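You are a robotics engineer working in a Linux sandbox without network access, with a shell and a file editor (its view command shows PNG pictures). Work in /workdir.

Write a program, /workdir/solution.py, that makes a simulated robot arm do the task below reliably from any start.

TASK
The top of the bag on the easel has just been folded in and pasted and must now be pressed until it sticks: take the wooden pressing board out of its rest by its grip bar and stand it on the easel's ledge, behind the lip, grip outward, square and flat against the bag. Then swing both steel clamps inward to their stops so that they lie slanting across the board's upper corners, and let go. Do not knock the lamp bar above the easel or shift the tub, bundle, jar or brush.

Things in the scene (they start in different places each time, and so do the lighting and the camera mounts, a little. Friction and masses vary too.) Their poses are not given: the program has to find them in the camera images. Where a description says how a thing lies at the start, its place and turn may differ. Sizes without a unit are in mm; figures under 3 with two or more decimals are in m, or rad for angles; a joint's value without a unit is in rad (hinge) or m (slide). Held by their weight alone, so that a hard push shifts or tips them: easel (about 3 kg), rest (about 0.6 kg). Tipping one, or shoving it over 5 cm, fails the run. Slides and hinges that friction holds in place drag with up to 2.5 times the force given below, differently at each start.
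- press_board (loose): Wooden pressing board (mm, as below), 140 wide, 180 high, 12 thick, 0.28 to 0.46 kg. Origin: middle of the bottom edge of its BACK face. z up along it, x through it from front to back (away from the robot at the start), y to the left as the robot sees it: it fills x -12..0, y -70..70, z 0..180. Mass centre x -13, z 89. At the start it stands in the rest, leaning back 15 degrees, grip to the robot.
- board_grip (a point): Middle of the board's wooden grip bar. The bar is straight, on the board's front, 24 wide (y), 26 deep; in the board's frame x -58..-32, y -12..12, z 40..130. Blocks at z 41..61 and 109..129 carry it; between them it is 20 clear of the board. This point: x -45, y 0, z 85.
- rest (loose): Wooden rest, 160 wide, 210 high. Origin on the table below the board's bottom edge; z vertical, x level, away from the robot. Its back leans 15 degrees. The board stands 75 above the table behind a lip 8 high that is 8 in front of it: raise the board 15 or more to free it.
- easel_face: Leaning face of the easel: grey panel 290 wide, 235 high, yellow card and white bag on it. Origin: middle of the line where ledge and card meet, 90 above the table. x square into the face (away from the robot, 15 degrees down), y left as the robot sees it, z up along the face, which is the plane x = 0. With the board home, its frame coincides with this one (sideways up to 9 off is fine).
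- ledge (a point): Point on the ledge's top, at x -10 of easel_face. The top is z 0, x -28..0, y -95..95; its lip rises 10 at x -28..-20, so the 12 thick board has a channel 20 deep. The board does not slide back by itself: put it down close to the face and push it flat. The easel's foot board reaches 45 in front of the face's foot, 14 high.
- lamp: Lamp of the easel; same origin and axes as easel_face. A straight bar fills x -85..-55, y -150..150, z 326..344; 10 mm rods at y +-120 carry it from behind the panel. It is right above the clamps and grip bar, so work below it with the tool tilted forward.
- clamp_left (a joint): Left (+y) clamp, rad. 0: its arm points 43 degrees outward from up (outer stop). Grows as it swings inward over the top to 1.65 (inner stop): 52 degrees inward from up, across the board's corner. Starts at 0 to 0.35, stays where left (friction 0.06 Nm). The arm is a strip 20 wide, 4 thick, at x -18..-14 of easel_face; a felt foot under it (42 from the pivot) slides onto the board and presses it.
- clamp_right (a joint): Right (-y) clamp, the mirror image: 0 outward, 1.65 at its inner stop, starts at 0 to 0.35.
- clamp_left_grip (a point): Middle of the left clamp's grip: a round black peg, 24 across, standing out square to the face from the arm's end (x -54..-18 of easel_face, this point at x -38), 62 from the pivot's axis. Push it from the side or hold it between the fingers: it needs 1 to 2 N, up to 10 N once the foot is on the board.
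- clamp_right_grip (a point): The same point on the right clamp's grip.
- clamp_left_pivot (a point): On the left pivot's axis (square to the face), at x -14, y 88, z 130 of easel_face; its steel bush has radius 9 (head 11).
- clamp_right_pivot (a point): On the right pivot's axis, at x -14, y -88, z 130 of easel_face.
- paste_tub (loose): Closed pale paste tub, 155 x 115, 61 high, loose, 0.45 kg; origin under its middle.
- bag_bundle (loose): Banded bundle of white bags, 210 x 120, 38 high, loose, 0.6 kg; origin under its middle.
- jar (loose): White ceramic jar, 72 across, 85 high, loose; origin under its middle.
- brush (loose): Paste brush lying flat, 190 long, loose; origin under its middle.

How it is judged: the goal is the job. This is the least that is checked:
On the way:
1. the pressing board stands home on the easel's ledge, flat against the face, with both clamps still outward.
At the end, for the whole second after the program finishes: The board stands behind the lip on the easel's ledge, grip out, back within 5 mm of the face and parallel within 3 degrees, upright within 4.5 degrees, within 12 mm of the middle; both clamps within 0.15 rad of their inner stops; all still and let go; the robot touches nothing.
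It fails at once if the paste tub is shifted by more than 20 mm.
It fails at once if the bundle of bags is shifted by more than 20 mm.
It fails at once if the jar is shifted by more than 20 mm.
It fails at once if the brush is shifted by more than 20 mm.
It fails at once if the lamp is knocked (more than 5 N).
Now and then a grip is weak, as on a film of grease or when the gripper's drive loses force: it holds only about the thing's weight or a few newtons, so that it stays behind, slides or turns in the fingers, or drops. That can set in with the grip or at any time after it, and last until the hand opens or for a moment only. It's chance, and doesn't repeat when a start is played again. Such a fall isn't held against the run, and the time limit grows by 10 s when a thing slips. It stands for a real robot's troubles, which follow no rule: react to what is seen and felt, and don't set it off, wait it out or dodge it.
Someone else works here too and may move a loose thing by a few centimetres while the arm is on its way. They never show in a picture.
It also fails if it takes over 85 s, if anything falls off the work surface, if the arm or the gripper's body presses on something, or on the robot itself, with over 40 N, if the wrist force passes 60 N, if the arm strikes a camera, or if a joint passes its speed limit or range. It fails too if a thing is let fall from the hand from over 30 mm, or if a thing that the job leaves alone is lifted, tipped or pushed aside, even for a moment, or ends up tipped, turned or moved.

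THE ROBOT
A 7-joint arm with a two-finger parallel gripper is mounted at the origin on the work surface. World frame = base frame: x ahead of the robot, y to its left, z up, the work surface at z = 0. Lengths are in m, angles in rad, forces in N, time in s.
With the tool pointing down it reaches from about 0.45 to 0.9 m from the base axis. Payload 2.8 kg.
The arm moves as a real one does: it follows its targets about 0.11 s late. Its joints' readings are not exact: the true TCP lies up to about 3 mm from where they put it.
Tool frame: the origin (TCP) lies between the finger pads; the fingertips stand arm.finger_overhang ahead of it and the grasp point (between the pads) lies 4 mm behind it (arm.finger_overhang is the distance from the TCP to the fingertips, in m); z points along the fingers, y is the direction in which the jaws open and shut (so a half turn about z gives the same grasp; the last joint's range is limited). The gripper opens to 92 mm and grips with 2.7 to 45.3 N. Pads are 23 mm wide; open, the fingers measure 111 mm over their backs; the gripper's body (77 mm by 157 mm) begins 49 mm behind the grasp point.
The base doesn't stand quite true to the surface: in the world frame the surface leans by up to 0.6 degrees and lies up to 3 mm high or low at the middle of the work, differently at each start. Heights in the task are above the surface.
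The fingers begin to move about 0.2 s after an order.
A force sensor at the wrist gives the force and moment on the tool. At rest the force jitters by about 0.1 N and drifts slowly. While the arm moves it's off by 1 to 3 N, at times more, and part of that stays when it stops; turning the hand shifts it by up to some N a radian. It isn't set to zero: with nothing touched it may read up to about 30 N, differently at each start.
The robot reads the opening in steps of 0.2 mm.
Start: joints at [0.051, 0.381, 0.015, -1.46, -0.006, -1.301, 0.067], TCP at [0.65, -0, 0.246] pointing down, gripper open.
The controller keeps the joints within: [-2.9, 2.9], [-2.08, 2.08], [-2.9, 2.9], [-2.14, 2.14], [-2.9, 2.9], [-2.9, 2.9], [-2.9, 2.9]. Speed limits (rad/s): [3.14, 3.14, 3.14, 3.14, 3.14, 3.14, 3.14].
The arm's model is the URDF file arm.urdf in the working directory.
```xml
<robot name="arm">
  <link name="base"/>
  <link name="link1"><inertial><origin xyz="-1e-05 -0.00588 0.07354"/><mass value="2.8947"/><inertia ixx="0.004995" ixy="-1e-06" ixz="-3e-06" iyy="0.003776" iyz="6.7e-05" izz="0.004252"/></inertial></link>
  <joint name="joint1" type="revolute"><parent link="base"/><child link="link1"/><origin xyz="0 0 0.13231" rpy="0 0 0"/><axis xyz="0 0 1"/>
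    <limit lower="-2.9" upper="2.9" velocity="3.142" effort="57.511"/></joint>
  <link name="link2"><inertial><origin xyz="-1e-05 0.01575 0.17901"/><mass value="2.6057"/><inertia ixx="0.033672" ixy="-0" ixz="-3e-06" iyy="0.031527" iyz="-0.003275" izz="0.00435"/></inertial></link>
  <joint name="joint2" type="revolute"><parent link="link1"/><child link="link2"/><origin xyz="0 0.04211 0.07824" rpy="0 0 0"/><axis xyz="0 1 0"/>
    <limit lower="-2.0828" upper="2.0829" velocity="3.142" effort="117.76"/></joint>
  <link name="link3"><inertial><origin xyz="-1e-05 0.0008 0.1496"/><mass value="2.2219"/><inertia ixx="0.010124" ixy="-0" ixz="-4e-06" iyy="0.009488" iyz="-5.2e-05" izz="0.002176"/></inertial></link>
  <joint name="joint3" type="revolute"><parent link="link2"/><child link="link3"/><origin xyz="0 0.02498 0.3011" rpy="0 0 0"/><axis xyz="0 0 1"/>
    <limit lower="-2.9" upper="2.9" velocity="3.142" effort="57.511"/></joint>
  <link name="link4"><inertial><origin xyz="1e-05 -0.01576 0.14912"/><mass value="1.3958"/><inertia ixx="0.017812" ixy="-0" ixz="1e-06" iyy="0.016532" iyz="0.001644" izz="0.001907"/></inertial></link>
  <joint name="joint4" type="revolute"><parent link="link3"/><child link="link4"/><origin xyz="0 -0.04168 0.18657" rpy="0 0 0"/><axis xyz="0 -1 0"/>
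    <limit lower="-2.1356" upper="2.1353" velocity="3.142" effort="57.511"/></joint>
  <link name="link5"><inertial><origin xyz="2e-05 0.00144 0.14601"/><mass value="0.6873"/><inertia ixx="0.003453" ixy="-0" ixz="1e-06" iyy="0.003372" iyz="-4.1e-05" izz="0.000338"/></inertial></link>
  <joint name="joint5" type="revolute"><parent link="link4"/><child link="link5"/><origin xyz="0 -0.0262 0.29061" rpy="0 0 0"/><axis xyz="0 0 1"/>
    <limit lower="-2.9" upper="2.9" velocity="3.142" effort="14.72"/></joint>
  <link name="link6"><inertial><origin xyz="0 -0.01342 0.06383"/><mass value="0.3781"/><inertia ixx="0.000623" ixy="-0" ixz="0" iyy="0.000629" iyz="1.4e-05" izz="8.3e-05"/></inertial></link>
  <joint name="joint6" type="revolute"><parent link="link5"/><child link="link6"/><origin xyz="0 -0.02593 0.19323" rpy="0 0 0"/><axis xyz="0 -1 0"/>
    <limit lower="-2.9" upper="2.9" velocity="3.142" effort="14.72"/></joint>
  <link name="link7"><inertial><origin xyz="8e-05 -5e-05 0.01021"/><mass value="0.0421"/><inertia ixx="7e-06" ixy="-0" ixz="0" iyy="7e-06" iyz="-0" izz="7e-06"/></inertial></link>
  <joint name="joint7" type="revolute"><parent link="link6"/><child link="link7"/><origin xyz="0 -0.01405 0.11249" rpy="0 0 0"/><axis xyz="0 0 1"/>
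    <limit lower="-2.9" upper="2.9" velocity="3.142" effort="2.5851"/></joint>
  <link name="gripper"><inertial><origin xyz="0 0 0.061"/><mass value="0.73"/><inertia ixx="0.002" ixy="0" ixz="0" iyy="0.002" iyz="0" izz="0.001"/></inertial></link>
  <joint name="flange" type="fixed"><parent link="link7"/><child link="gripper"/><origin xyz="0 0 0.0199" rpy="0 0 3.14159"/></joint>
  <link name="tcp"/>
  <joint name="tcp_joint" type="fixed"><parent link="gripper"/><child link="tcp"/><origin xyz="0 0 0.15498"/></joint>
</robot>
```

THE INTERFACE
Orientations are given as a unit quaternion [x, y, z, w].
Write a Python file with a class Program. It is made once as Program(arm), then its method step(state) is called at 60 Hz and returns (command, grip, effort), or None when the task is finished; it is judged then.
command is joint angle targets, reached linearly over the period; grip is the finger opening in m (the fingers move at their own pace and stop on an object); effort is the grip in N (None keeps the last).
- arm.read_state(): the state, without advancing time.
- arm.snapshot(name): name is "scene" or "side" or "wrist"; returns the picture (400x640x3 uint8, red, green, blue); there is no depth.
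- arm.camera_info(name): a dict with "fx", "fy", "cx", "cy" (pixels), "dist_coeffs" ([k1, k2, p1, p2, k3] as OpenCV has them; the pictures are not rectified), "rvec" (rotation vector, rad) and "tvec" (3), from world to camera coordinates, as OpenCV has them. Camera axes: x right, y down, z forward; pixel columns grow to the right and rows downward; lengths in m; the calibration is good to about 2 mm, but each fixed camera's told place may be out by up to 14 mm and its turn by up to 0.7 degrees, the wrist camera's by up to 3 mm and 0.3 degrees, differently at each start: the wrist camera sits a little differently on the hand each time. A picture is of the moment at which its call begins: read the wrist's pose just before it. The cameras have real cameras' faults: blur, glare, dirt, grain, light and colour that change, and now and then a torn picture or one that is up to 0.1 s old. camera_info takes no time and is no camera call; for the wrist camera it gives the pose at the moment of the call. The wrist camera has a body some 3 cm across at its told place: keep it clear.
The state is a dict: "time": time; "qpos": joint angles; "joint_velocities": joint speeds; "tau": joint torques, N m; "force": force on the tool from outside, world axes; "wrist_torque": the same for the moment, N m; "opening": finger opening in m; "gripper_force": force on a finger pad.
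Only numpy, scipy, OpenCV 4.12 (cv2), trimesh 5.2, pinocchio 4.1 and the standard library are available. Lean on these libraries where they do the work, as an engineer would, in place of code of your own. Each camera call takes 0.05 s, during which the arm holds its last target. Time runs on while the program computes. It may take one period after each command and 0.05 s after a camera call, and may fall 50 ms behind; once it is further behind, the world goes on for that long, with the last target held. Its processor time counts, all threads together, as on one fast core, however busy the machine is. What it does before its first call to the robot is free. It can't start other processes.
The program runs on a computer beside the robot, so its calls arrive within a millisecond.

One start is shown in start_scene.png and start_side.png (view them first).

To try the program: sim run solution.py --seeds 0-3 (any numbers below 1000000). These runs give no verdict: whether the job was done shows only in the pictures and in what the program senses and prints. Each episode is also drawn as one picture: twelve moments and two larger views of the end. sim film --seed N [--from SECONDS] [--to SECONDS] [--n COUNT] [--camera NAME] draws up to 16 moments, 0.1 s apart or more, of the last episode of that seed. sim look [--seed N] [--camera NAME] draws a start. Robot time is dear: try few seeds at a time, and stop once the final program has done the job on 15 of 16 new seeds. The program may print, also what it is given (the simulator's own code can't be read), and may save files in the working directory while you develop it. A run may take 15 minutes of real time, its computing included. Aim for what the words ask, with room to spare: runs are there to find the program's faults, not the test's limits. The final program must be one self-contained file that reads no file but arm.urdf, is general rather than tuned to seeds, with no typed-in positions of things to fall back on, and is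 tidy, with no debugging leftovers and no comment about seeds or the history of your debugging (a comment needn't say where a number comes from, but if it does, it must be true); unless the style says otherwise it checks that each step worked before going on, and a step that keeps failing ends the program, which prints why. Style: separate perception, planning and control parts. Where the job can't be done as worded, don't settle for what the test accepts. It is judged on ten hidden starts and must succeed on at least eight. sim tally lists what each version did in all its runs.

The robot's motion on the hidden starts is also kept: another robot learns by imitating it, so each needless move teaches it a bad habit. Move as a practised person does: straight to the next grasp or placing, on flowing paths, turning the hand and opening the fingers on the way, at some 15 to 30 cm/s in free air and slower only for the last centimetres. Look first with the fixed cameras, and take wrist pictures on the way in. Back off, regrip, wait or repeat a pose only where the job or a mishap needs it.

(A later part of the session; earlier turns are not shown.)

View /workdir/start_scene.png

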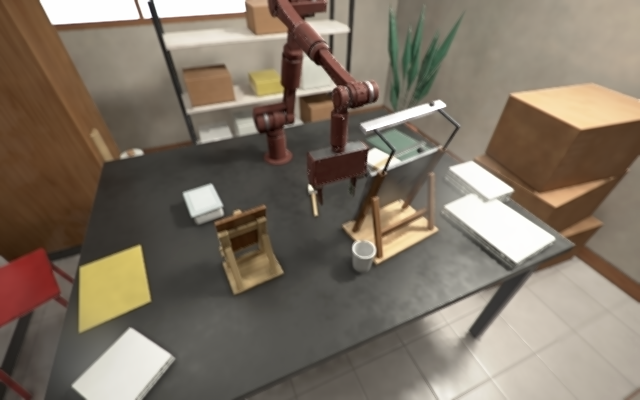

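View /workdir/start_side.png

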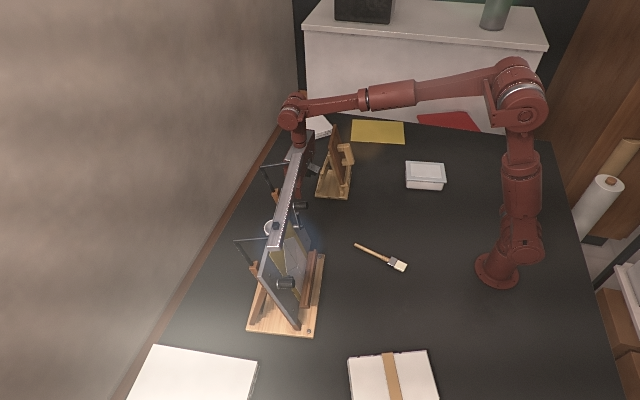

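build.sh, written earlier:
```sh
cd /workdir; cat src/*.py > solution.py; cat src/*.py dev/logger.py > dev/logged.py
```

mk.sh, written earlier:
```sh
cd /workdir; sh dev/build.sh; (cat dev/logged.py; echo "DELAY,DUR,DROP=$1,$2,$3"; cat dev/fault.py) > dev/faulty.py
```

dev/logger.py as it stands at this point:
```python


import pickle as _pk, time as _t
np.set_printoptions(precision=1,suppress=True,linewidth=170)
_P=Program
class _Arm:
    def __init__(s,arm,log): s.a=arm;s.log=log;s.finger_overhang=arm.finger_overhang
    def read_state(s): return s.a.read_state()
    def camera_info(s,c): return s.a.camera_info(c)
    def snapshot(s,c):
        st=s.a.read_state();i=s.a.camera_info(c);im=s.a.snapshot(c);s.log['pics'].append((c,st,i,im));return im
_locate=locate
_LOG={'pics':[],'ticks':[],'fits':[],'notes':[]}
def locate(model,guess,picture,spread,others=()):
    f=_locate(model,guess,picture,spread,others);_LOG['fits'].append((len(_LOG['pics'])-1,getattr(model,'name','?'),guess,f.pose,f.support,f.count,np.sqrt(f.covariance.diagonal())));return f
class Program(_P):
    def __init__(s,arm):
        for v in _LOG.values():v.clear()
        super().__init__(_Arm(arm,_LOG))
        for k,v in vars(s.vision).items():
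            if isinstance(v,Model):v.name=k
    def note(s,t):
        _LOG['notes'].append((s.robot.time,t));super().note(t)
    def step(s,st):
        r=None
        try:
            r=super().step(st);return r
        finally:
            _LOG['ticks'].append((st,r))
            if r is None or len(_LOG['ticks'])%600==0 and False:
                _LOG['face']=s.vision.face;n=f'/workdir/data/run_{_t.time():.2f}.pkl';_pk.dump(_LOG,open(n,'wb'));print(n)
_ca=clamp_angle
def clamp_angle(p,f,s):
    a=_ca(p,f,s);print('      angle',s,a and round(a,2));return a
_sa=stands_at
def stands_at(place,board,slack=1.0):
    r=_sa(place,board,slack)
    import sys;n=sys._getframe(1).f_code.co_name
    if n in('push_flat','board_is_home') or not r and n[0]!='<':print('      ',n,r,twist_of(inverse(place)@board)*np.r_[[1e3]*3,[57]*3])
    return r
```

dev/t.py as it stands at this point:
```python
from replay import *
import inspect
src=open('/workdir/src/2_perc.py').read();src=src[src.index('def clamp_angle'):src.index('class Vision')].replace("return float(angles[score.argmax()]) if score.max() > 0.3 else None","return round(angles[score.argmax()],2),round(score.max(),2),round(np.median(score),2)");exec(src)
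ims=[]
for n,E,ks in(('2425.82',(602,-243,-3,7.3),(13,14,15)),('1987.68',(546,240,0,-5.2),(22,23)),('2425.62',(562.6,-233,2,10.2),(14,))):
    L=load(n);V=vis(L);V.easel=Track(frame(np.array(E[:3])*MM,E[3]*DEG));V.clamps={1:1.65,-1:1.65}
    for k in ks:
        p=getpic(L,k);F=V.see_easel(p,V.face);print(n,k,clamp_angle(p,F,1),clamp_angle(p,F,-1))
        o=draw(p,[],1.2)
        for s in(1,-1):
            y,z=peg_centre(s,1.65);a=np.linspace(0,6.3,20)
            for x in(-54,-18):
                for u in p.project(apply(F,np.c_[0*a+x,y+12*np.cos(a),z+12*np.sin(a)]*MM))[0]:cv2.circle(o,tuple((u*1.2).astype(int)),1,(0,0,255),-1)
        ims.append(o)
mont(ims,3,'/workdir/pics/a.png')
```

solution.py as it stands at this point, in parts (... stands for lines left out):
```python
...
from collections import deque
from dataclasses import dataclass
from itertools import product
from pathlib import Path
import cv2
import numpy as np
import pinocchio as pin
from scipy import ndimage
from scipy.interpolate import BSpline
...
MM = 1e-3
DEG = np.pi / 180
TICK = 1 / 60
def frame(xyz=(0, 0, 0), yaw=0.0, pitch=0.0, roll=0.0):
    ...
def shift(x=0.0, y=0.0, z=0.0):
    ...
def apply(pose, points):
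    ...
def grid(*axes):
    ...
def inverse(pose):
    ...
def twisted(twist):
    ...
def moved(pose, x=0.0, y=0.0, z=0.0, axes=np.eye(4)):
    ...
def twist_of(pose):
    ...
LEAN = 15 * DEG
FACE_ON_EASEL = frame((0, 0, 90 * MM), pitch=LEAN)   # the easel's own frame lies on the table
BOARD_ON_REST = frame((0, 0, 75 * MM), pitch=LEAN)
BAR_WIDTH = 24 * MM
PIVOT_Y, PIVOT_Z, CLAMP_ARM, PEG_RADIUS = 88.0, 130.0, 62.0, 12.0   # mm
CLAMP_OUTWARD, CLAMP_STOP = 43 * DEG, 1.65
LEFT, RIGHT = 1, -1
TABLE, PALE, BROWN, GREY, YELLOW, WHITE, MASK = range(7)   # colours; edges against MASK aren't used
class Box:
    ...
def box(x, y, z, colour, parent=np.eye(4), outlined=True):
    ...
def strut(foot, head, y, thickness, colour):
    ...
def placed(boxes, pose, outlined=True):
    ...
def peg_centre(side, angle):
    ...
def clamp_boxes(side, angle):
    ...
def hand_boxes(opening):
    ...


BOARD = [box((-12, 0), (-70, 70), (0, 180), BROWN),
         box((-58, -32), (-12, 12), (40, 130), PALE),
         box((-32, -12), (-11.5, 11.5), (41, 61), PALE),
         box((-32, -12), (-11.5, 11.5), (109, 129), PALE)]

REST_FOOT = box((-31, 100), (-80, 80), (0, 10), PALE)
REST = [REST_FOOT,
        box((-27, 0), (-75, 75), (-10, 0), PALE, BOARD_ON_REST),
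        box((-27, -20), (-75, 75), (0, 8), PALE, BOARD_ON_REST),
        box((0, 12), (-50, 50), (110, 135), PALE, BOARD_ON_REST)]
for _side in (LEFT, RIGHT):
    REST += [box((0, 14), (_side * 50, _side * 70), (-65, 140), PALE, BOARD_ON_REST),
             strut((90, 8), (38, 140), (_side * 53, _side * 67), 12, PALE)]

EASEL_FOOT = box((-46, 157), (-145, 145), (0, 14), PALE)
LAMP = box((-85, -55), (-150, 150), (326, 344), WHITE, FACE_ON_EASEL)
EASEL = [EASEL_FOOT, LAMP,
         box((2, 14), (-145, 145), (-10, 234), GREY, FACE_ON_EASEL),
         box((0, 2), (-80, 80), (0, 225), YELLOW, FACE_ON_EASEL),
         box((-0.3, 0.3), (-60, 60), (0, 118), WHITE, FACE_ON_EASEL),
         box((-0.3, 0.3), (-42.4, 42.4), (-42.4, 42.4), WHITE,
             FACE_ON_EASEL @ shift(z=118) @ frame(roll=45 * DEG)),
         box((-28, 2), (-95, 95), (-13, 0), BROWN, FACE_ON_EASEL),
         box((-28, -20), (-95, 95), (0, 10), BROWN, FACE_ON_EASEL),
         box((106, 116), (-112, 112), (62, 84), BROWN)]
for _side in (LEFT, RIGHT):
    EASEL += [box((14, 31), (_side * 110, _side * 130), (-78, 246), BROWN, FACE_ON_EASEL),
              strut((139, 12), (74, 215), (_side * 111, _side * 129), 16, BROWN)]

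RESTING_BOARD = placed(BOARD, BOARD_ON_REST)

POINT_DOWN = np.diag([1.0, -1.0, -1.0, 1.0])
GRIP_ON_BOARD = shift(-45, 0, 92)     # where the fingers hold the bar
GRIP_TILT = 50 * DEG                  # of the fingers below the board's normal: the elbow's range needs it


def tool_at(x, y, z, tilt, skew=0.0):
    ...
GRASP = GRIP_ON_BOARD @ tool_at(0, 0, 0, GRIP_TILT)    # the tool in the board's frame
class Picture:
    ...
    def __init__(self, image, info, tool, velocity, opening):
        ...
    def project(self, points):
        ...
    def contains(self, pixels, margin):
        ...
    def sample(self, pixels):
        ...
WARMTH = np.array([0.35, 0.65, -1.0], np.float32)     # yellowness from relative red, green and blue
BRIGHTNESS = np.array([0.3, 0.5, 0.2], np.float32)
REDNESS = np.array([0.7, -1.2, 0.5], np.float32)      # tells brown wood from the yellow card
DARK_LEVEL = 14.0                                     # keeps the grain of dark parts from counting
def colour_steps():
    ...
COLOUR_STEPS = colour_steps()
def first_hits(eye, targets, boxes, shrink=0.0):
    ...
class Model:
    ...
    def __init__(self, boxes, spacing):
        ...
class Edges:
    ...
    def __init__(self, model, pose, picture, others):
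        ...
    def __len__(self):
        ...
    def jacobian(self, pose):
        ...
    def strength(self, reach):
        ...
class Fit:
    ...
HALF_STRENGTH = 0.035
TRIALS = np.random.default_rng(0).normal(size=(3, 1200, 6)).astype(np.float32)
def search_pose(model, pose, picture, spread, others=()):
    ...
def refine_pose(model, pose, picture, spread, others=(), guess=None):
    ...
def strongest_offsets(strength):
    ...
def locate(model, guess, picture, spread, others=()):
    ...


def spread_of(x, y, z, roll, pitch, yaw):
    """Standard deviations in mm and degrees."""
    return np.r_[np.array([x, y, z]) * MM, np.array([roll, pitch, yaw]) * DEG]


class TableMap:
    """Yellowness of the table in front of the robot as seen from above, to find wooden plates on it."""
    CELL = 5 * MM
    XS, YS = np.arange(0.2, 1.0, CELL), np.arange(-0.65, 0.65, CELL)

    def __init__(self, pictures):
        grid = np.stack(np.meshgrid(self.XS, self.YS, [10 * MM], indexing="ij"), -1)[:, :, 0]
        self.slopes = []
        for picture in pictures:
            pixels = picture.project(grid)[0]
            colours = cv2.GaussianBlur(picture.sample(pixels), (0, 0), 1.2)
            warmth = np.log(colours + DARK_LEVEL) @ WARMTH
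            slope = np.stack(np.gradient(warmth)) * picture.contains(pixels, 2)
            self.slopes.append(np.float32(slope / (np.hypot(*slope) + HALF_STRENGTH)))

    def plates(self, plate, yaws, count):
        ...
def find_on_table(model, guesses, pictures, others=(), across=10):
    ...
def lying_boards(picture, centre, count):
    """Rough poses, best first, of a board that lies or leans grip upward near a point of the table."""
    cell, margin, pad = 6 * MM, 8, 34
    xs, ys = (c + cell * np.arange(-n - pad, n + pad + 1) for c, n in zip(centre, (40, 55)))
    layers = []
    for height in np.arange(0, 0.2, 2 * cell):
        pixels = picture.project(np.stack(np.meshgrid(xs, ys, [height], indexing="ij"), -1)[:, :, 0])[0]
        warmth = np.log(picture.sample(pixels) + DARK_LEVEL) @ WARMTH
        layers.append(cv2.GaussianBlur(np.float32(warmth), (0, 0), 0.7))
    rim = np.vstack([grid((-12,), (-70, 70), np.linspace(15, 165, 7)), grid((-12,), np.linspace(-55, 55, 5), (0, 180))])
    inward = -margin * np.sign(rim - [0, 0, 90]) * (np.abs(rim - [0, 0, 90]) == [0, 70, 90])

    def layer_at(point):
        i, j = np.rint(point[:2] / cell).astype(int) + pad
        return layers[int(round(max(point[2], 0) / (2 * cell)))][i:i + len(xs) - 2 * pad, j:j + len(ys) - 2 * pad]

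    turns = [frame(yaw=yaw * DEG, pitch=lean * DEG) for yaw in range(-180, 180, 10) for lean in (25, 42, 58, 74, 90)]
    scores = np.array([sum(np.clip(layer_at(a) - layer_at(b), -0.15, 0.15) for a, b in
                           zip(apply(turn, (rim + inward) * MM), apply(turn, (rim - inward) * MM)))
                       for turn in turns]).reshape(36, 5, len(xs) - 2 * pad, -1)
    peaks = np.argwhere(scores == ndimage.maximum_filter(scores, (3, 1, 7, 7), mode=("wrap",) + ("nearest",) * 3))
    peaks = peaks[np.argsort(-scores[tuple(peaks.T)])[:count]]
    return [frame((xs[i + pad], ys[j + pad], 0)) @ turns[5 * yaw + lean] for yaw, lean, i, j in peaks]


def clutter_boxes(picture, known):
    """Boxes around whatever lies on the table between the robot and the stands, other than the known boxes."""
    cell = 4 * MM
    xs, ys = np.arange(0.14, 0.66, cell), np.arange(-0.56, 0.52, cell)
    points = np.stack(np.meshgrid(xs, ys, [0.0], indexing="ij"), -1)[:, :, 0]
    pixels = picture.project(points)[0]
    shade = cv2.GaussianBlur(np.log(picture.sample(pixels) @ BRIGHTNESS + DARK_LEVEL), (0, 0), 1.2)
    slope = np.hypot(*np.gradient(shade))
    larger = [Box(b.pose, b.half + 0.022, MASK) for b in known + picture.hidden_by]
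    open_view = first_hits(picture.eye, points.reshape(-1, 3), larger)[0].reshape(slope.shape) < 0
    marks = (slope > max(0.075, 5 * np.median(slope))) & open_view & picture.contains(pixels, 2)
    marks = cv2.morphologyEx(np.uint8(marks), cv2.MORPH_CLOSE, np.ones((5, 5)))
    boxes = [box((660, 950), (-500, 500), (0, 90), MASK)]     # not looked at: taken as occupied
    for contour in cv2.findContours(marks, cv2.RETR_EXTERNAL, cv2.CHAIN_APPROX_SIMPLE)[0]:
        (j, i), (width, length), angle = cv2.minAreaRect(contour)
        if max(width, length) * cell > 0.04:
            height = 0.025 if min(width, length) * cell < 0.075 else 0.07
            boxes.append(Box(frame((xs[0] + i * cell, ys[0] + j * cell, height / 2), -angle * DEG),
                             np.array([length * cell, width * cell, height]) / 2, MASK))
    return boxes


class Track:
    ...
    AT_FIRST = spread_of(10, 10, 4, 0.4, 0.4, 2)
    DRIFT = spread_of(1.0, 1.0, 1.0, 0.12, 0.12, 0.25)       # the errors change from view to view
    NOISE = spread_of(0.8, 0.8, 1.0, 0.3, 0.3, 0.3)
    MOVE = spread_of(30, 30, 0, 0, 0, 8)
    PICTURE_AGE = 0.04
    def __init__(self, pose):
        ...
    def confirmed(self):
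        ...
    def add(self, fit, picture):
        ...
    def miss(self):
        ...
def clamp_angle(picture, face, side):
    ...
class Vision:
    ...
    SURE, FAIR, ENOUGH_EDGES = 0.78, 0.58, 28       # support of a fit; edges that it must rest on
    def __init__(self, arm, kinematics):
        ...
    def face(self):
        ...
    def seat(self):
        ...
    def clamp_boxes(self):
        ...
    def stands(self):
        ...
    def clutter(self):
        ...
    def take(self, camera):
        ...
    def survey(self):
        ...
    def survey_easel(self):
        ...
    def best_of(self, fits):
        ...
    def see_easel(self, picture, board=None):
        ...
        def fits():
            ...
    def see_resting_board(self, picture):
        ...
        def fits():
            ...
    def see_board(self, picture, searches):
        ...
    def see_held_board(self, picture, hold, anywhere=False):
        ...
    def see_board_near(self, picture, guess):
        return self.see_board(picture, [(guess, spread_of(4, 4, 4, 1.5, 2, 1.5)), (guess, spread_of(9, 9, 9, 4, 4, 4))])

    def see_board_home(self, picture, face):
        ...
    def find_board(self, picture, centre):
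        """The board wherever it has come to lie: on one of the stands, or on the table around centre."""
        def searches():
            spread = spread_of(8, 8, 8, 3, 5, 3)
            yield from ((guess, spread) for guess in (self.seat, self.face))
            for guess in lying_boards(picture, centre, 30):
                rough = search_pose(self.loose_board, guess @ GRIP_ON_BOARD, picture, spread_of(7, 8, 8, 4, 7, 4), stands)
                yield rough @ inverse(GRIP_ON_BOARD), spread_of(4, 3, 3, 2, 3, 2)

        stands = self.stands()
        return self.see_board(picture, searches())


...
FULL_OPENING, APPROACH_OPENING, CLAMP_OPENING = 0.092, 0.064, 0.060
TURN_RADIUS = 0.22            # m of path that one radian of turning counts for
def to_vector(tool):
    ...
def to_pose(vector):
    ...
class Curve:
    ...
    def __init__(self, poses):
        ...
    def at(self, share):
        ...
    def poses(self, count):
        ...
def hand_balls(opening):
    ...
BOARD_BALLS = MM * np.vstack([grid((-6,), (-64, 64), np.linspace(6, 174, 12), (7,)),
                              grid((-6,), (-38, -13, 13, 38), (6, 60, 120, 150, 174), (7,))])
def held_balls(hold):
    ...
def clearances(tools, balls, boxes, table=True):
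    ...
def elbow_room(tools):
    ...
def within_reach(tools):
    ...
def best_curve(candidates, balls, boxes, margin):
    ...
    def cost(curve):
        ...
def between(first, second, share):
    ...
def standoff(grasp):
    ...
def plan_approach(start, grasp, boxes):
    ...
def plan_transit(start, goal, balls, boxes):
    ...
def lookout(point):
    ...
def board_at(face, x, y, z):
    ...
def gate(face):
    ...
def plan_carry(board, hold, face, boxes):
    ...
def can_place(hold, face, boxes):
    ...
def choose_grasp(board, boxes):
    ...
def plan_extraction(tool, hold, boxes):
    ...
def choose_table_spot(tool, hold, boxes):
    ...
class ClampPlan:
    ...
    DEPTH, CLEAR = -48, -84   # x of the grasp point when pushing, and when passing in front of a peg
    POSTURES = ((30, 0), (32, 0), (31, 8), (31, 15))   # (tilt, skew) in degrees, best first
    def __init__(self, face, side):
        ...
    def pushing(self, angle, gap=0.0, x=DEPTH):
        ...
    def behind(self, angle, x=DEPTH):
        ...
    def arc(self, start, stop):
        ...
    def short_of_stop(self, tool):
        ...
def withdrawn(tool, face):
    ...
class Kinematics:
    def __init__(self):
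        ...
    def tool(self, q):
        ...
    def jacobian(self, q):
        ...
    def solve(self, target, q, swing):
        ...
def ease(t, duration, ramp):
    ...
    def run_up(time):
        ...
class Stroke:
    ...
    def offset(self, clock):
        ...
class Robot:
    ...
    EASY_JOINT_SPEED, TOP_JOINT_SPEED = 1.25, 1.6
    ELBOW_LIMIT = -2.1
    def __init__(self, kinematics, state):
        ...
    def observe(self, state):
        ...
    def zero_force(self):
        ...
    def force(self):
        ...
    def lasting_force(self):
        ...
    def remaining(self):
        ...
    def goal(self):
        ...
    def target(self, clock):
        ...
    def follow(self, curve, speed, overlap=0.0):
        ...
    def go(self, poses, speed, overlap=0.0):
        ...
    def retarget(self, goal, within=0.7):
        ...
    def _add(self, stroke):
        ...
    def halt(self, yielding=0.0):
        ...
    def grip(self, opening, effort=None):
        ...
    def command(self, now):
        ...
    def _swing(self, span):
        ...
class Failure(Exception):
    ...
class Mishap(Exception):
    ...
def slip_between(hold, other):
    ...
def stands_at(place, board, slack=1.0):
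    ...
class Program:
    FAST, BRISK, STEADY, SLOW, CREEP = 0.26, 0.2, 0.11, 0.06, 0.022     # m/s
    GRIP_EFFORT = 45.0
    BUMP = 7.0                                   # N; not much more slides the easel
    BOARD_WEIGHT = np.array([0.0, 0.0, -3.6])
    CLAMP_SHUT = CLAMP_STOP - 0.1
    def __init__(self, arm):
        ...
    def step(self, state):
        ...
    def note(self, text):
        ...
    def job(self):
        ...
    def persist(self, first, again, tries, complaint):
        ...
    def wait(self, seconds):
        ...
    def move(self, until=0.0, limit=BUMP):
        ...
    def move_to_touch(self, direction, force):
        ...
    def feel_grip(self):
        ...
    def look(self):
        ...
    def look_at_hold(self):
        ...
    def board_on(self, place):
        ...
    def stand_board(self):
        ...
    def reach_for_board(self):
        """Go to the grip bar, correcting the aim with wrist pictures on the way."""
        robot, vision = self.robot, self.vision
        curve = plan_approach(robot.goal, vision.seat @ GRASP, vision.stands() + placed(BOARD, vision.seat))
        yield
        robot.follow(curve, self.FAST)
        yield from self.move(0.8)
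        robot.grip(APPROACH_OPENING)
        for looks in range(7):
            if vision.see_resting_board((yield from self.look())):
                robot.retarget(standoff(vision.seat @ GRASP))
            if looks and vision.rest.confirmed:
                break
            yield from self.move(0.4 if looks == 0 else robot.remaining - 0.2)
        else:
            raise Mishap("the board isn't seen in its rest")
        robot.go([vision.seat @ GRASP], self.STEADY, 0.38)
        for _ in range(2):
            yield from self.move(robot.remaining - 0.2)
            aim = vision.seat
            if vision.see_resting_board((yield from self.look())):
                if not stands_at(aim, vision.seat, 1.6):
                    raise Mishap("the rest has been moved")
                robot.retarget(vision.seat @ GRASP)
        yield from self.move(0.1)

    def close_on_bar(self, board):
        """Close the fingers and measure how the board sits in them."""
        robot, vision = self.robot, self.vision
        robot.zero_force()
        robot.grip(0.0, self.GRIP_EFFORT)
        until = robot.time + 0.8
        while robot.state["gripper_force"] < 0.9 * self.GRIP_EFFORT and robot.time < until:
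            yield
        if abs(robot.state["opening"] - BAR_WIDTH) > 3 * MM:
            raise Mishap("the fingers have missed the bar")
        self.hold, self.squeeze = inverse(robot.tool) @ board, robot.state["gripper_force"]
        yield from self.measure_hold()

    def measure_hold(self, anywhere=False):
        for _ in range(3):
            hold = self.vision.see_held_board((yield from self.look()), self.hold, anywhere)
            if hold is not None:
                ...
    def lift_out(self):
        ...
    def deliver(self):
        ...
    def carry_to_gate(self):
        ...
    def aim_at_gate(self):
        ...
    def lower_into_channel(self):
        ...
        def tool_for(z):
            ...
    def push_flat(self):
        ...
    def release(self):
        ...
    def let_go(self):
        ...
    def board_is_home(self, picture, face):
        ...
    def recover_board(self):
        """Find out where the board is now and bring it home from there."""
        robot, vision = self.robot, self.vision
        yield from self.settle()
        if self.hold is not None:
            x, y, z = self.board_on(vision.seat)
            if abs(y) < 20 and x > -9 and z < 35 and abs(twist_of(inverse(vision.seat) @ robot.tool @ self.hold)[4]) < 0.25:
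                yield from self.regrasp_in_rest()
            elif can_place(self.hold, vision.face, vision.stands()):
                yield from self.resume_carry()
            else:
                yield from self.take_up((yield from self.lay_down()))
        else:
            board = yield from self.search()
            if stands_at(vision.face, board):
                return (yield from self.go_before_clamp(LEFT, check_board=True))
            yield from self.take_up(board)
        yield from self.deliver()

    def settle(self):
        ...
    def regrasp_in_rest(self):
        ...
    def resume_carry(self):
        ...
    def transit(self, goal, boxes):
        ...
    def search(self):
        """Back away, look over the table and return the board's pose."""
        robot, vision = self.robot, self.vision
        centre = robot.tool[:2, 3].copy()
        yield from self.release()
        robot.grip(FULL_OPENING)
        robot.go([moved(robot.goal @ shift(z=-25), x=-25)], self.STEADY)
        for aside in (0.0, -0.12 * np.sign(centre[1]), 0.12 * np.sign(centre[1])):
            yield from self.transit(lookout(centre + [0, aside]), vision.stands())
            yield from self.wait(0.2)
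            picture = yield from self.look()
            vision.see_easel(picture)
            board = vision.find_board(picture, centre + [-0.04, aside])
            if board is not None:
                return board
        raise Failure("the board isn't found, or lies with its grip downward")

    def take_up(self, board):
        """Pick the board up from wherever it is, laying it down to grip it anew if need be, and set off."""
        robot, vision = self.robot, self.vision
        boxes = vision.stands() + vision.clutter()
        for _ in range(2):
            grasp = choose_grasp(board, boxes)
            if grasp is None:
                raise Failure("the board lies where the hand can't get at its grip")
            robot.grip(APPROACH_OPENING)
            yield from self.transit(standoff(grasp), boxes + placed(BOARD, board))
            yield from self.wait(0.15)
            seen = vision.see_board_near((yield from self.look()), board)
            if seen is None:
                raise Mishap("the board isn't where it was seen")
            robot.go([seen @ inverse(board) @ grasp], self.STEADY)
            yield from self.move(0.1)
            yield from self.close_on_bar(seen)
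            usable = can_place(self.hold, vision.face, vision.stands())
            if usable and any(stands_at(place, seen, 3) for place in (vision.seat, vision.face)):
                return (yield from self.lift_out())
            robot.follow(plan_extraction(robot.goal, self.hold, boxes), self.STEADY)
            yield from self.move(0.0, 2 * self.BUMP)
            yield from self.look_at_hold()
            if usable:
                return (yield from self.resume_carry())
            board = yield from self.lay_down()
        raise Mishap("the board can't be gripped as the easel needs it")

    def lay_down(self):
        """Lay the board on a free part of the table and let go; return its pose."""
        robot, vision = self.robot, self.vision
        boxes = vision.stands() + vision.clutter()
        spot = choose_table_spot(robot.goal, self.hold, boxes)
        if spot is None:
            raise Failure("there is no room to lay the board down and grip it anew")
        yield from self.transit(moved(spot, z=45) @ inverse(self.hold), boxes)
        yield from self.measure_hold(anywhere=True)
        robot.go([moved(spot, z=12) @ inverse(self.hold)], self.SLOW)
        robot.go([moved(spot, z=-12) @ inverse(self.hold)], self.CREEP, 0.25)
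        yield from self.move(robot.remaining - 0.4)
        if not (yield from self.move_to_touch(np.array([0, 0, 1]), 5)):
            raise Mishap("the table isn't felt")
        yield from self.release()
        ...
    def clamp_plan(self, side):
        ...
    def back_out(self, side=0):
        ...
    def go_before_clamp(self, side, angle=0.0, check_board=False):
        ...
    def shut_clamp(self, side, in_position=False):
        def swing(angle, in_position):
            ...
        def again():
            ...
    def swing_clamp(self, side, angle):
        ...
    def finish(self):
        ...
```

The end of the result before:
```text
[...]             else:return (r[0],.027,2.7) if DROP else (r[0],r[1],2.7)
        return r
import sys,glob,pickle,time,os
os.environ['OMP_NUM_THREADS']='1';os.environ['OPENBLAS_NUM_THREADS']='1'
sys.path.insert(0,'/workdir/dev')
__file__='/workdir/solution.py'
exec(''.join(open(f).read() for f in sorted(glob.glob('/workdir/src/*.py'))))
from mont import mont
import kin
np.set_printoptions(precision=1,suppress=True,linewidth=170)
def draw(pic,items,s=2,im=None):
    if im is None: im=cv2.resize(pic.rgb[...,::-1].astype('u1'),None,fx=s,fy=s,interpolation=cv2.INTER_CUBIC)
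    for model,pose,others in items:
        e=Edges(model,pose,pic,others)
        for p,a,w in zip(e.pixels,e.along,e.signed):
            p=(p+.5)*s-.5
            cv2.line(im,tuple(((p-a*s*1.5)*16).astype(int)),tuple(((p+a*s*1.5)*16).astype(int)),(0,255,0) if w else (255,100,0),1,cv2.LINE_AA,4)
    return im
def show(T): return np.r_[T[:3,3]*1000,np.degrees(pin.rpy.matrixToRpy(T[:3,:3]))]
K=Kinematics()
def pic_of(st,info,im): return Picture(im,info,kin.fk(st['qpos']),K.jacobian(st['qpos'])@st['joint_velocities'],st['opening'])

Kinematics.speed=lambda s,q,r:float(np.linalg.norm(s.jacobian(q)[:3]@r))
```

```bash
cd /workdir && sed -i "s/_LOG\['notes'\].append((s.robot.time,t))/_LOG['notes'].append((s.robot.time,str(t)))/" dev/logger.py && sed -i '1a import types;_m=types.ModuleType("program");_m.Mishap=Mishap;sys.modules["program"]=_m' dev/ana.py && sim film --seed 5 --from 3 --to 7 --n 12 --camera side; sim film --seed 1 --from 3 --to 7 --n 12 --camera side; ls -t *.png | head
```

```text
picture: /workdir/pics/part_1_5.png
picture: /workdir/pics/part_2_1.png
start_scene.png
start_side.png
```

View /workdir/pics/part_1_5.png

View /workdir/pics/part_2_1.png

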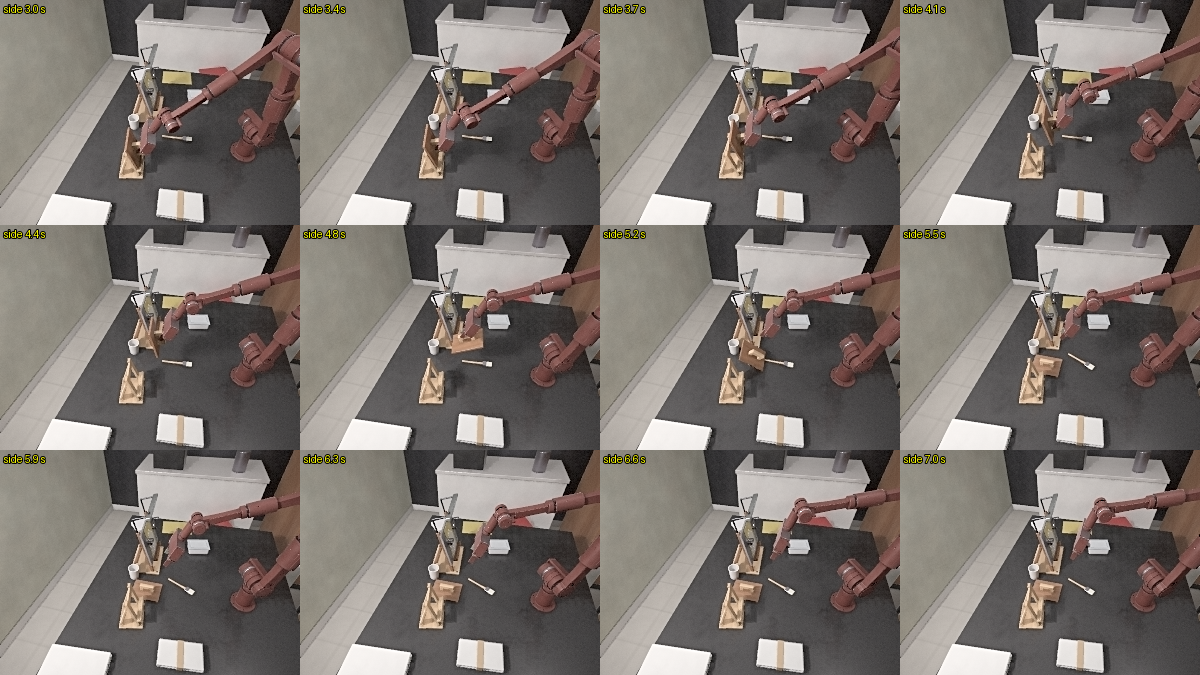

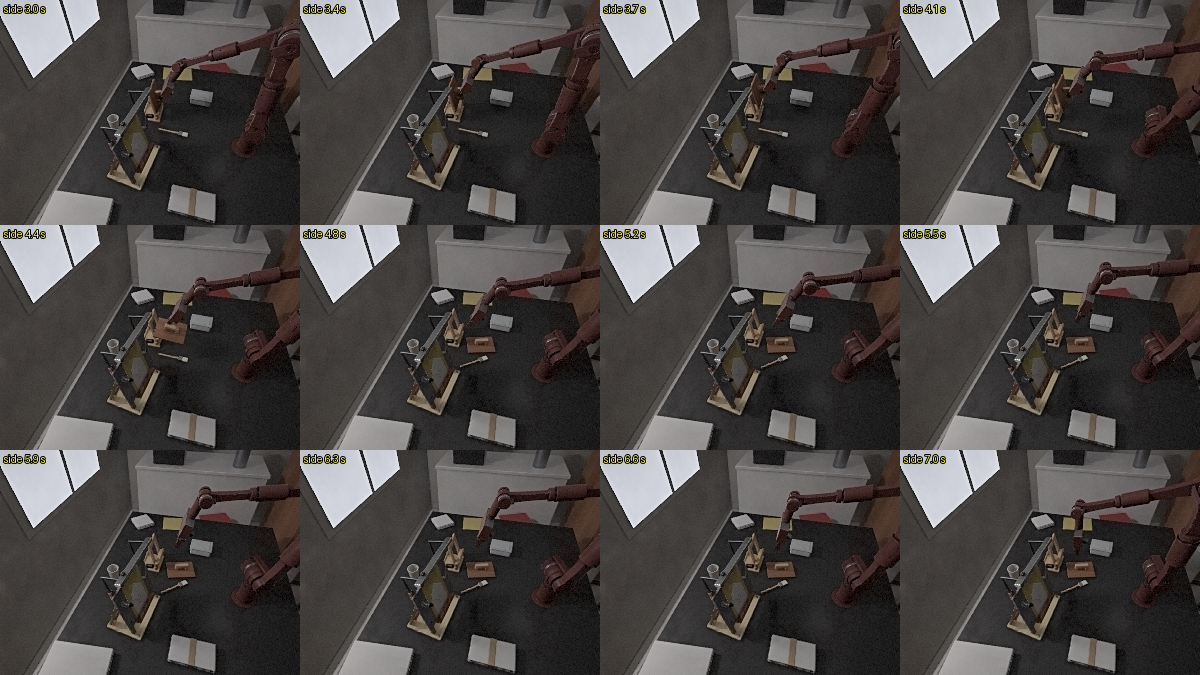

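```bash
cd /workdir && python3 - <<'E'
import re
p='src/5_task.py';s=open(p).read()
old=s[s.index("        robot.grip(APPROACH_OPENING)\n        for looks in range(7):"):s.index("    def close_on_bar")]
new='''        robot.grip(APPROACH_OPENING)
        for _ in range(3):
            yield from self.aim_at_bar()
            if (yield from self.go_onto_bar()):
                return
            self.note("the rest has been moved")
            robot.halt(0.5)
            robot.go([robot.goal @ shift(z=-25), standoff(vision.seat @ GRASP)], self.STEADY)
            yield from self.move(0.3)
        raise Mishap("the rest doesn't stay in its place")

    def aim_at_bar(self):
        robot, vision = self.robot, self.vision
        for looks in range(7):
            if vision.see_resting_board((yield from self.look())):
                robot.retarget(standoff(vision.seat @ GRASP))
            if looks and vision.rest.confirmed:
                return
            yield from self.move(0.4 if looks == 0 else robot.remaining - 0.2)
        raise Mishap("the board isn't seen in its rest")

    def go_onto_bar(self):
        """The last stretch, until the bar is between the fingers; False if the bar moves meanwhile."""
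        robot, vision = self.robot, self.vision
        robot.go([vision.seat @ GRASP], self.STEADY, 0.38)
        for _ in range(2):
            yield from self.move(robot.remaining - 0.2)
            aim = vision.seat
            if vision.see_resting_board((yield from self.look())):
                if not stands_at(aim, vision.seat, 1.6):
                    return False
                robot.retarget(vision.seat @ GRASP)
        yield from self.move(0.1)
        return True

'''
s=s.replace(old,new)
s=s.replace('''            vision.see_easel(picture)
            board = vision.find_board''','''            vision.see_easel(picture)
            vision.see_resting_board(picture)
            board = vision.find_board''')
s=s.replace('''            x, y, z = self.board_on(vision.seat)
            if abs(y) < 20 and x > -9 and z < 35 and abs(twist_of(inverse(vision.seat) @ robot.tool @ self.hold)[4]) < 0.25:
''','''            x, y, z, _, pitch, _ = twist_of(inverse(vision.seat) @ robot.tool @ self.hold)
            if x > -9 * MM and abs(y) < 20 * MM and z < 35 * MM and abs(pitch) < 0.25:
''')
open(p,'w').write(s)

p='src/1_geom.py';s=open(p).read()
old=s[s.index("REST_FOOT = box"):s.index("RESTING_BOARD =")]
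new='''REST_FOOT = box((-31, 100), (-80, 80), (0, 10), PALE)
REST = [REST_FOOT,
        box((-27, 0), (-75, 75), (-10, 0), PALE, BOARD_ON_REST),
        box((-27, -20), (-75, 75), (0, 8), PALE, BOARD_ON_REST),
        box((0, 12), (-50, 50), (110, 135), PALE, BOARD_ON_REST),
        *(box((0, 14), y, (-65, 140), PALE, BOARD_ON_REST) for y in ((50, 70), (-70, -50))),
        *(strut((90, 8), (38, 140), y, 12, PALE) for y in ((53, 67), (-67, -53)))]

EASEL_FOOT = box((-46, 157), (-145, 145), (0, 14), PALE)
LAMP = box((-85, -55), (-150, 150), (326, 344), WHITE, FACE_ON_EASEL)
EASEL = [EASEL_FOOT, LAMP,
         box((2, 14), (-145, 145), (-10, 234), GREY, FACE_ON_EASEL),
         box((0, 2), (-80, 80), (0, 225), YELLOW, FACE_ON_EASEL),
         box((-0.3, 0.3), (-60, 60), (0, 118), WHITE, FACE_ON_EASEL),
         box((-0.3, 0.3), (-42.4, 42.4), (-42.4, 42.4), WHITE,
             FACE_ON_EASEL @ shift(z=118) @ frame(roll=45 * DEG)),
         box((-28, 2), (-95, 95), (-13, 0), BROWN, FACE_ON_EASEL),
         box((-28, -20), (-95, 95), (0, 10), BROWN, FACE_ON_EASEL),
         box((106, 116), (-112, 112), (62, 84), BROWN),
         *(box((14, 31), y, (-78, 246), BROWN, FACE_ON_EASEL) for y in ((110, 130), (-130, -110))),
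         *(strut((139, 12), (74, 215), y, 16, BROWN) for y in ((111, 129), (-129, -111)))]

'''
s=s.replace(old,new)
open(p,'w').write(s)

p='src/2_perc.py';s=open(p).read()
s=s.replace('''        grid = np.stack(np.meshgrid(self.XS, self.YS, [10 * MM], indexing="ij"), -1)[:, :, 0]
''','''        points = level_points(self.XS, self.YS, 10 * MM)
''').replace("picture.project(grid)[0]","picture.project(points)[0]")
s=s.replace('''np.stack(np.meshgrid(xs, ys, [height], indexing="ij"), -1)[:, :, 0]''','level_points(xs, ys, height)')
s=s.replace('''np.stack(np.meshgrid(xs, ys, [0.0], indexing="ij"), -1)[:, :, 0]''','level_points(xs, ys, 0.0)')
s=s.replace('''class TableMap:''','''def level_points(xs, ys, height):
    return np.stack(np.meshgrid(xs, ys, [height], indexing="ij"), -1)[:, :, 0]


class TableMap:''')
s=s.replace('''        def searches():
            spread = spread_of(8, 8, 8, 3, 5, 3)
            yield from ((guess, spread) for guess in (self.seat, self.face))
            for guess in lying_boards(picture, centre, 30):
                rough = search_pose(self.loose_board, guess @ GRIP_ON_BOARD, picture, spread_of(7, 8, 8, 4, 7, 4), stands)
                yield rough @ inverse(GRIP_ON_BOARD), spread_of(4, 3, 3, 2, 3, 2)

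        stands = self.stands()
''','''        stands, wide = self.stands(), spread_of(7, 8, 8, 4, 7, 4)

        def searches():
            for guess in (self.seat, self.face):
                yield guess, spread_of(8, 8, 8, 3, 5, 3)
            for guess in lying_boards(picture, centre, 30):
                rough = search_pose(self.loose_board, guess @ GRIP_ON_BOARD, picture, wide, stands)
                yield rough @ inverse(GRIP_ON_BOARD), spread_of(4, 3, 3, 2, 3, 2)

''')
s=s.replace('''    rim = np.vstack([grid((-12,), (-70, 70), np.linspace(15, 165, 7)), grid((-12,), np.linspace(-55, 55, 5), (0, 180))])
''','''    rim = np.vstack([grid((-12,), (-70, 70), np.linspace(15, 165, 7)),
                     grid((-12,), np.linspace(-55, 55, 5), (0, 180))])
''')
s=s.replace('''        return self.see_board(picture, [(guess, spread_of(4, 4, 4, 1.5, 2, 1.5)), (guess, spread_of(9, 9, 9, 4, 4, 4))])
''','''        spreads = spread_of(4, 4, 4, 1.5, 2, 1.5), spread_of(9, 9, 9, 4, 4, 4)
        return self.see_board(picture, [(guess, spread) for spread in spreads])
''')
open(p,'w').write(s)
E
sh dev/build.sh; awk 'length>120{print FNR": "length}' solution.py
python3 - <<'E'
import ast,re,collections
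s=open('/workdir/solution.py').read();t=ast.parse(s)
names=set()
for n in ast.walk(t):
    if isinstance(n,(ast.FunctionDef,ast.ClassDef)):names.add(n.name)
    if isinstance(n,ast.Name) and isinstance(n.ctx,ast.Store):names.add(n.id)
    if isinstance(n,ast.Attribute) and isinstance(n.ctx,ast.Store):names.add(n.attr)
    if isinstance(n,ast.alias):names.add(n.asname or n.name)
print([n for n in names if len(re.findall(r'\b'+n+r'\b',s))<2])
for f in ast.walk(t):
    if isinstance(f,ast.FunctionDef):
        st={n.id for n in ast.walk(f) if isinstance(n,ast.Name) and isinstance(n.ctx,ast.Store)}|{a.arg for a in f.args.args}
        ld={n.id for n in ast.walk(f) if isinstance(n,ast.Name) and isinstance(n.ctx,ast.Load)}
        if st-ld-{'_','self'}:print(f.name,st-ld-{'_','self'})
E
```

```bash
cd /workdir && sh dev/mk.sh 0.15 99 0 && sim run dev/faulty.py --seeds 6
```

```text
['__len__', 'Program']
close_on_bar {'vision'}
```

```text
seed 6: ran (18.54 s, 0.38 s of it while the program computed)
  peaks (forces smoothed over 0.04 s; joint_speed as a share of its limit): {'wrist_N': 9.95, 'joint_speed': 0.4}
  printed:
      2.8 s  the grip has gone weak
           push_flat True [ 0.4 -0.7 -2.  -0.1 -1.7 -0.1]
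           board_is_home True [ 0.1  1.7 -0.8 -0.1 -0.1  0.3]
      9.8 s  the board stands on the easel
          angle 1 1.6
     12.3 s  the left clamp is at its stop
          angle -1 1.6
     16.3 s  the right clamp is at its stop
           board_is_home True [ 1.6 -1.6 -1.5 -0.1  0.   0.3]
          angle 1 1.66
          angle -1 1.64
     17.2 s  done
    /workdir/data/run_1799223459.72.pkl
seed 6 drawn, picture: /workdir/pics/film_31_6.png
1 run
```

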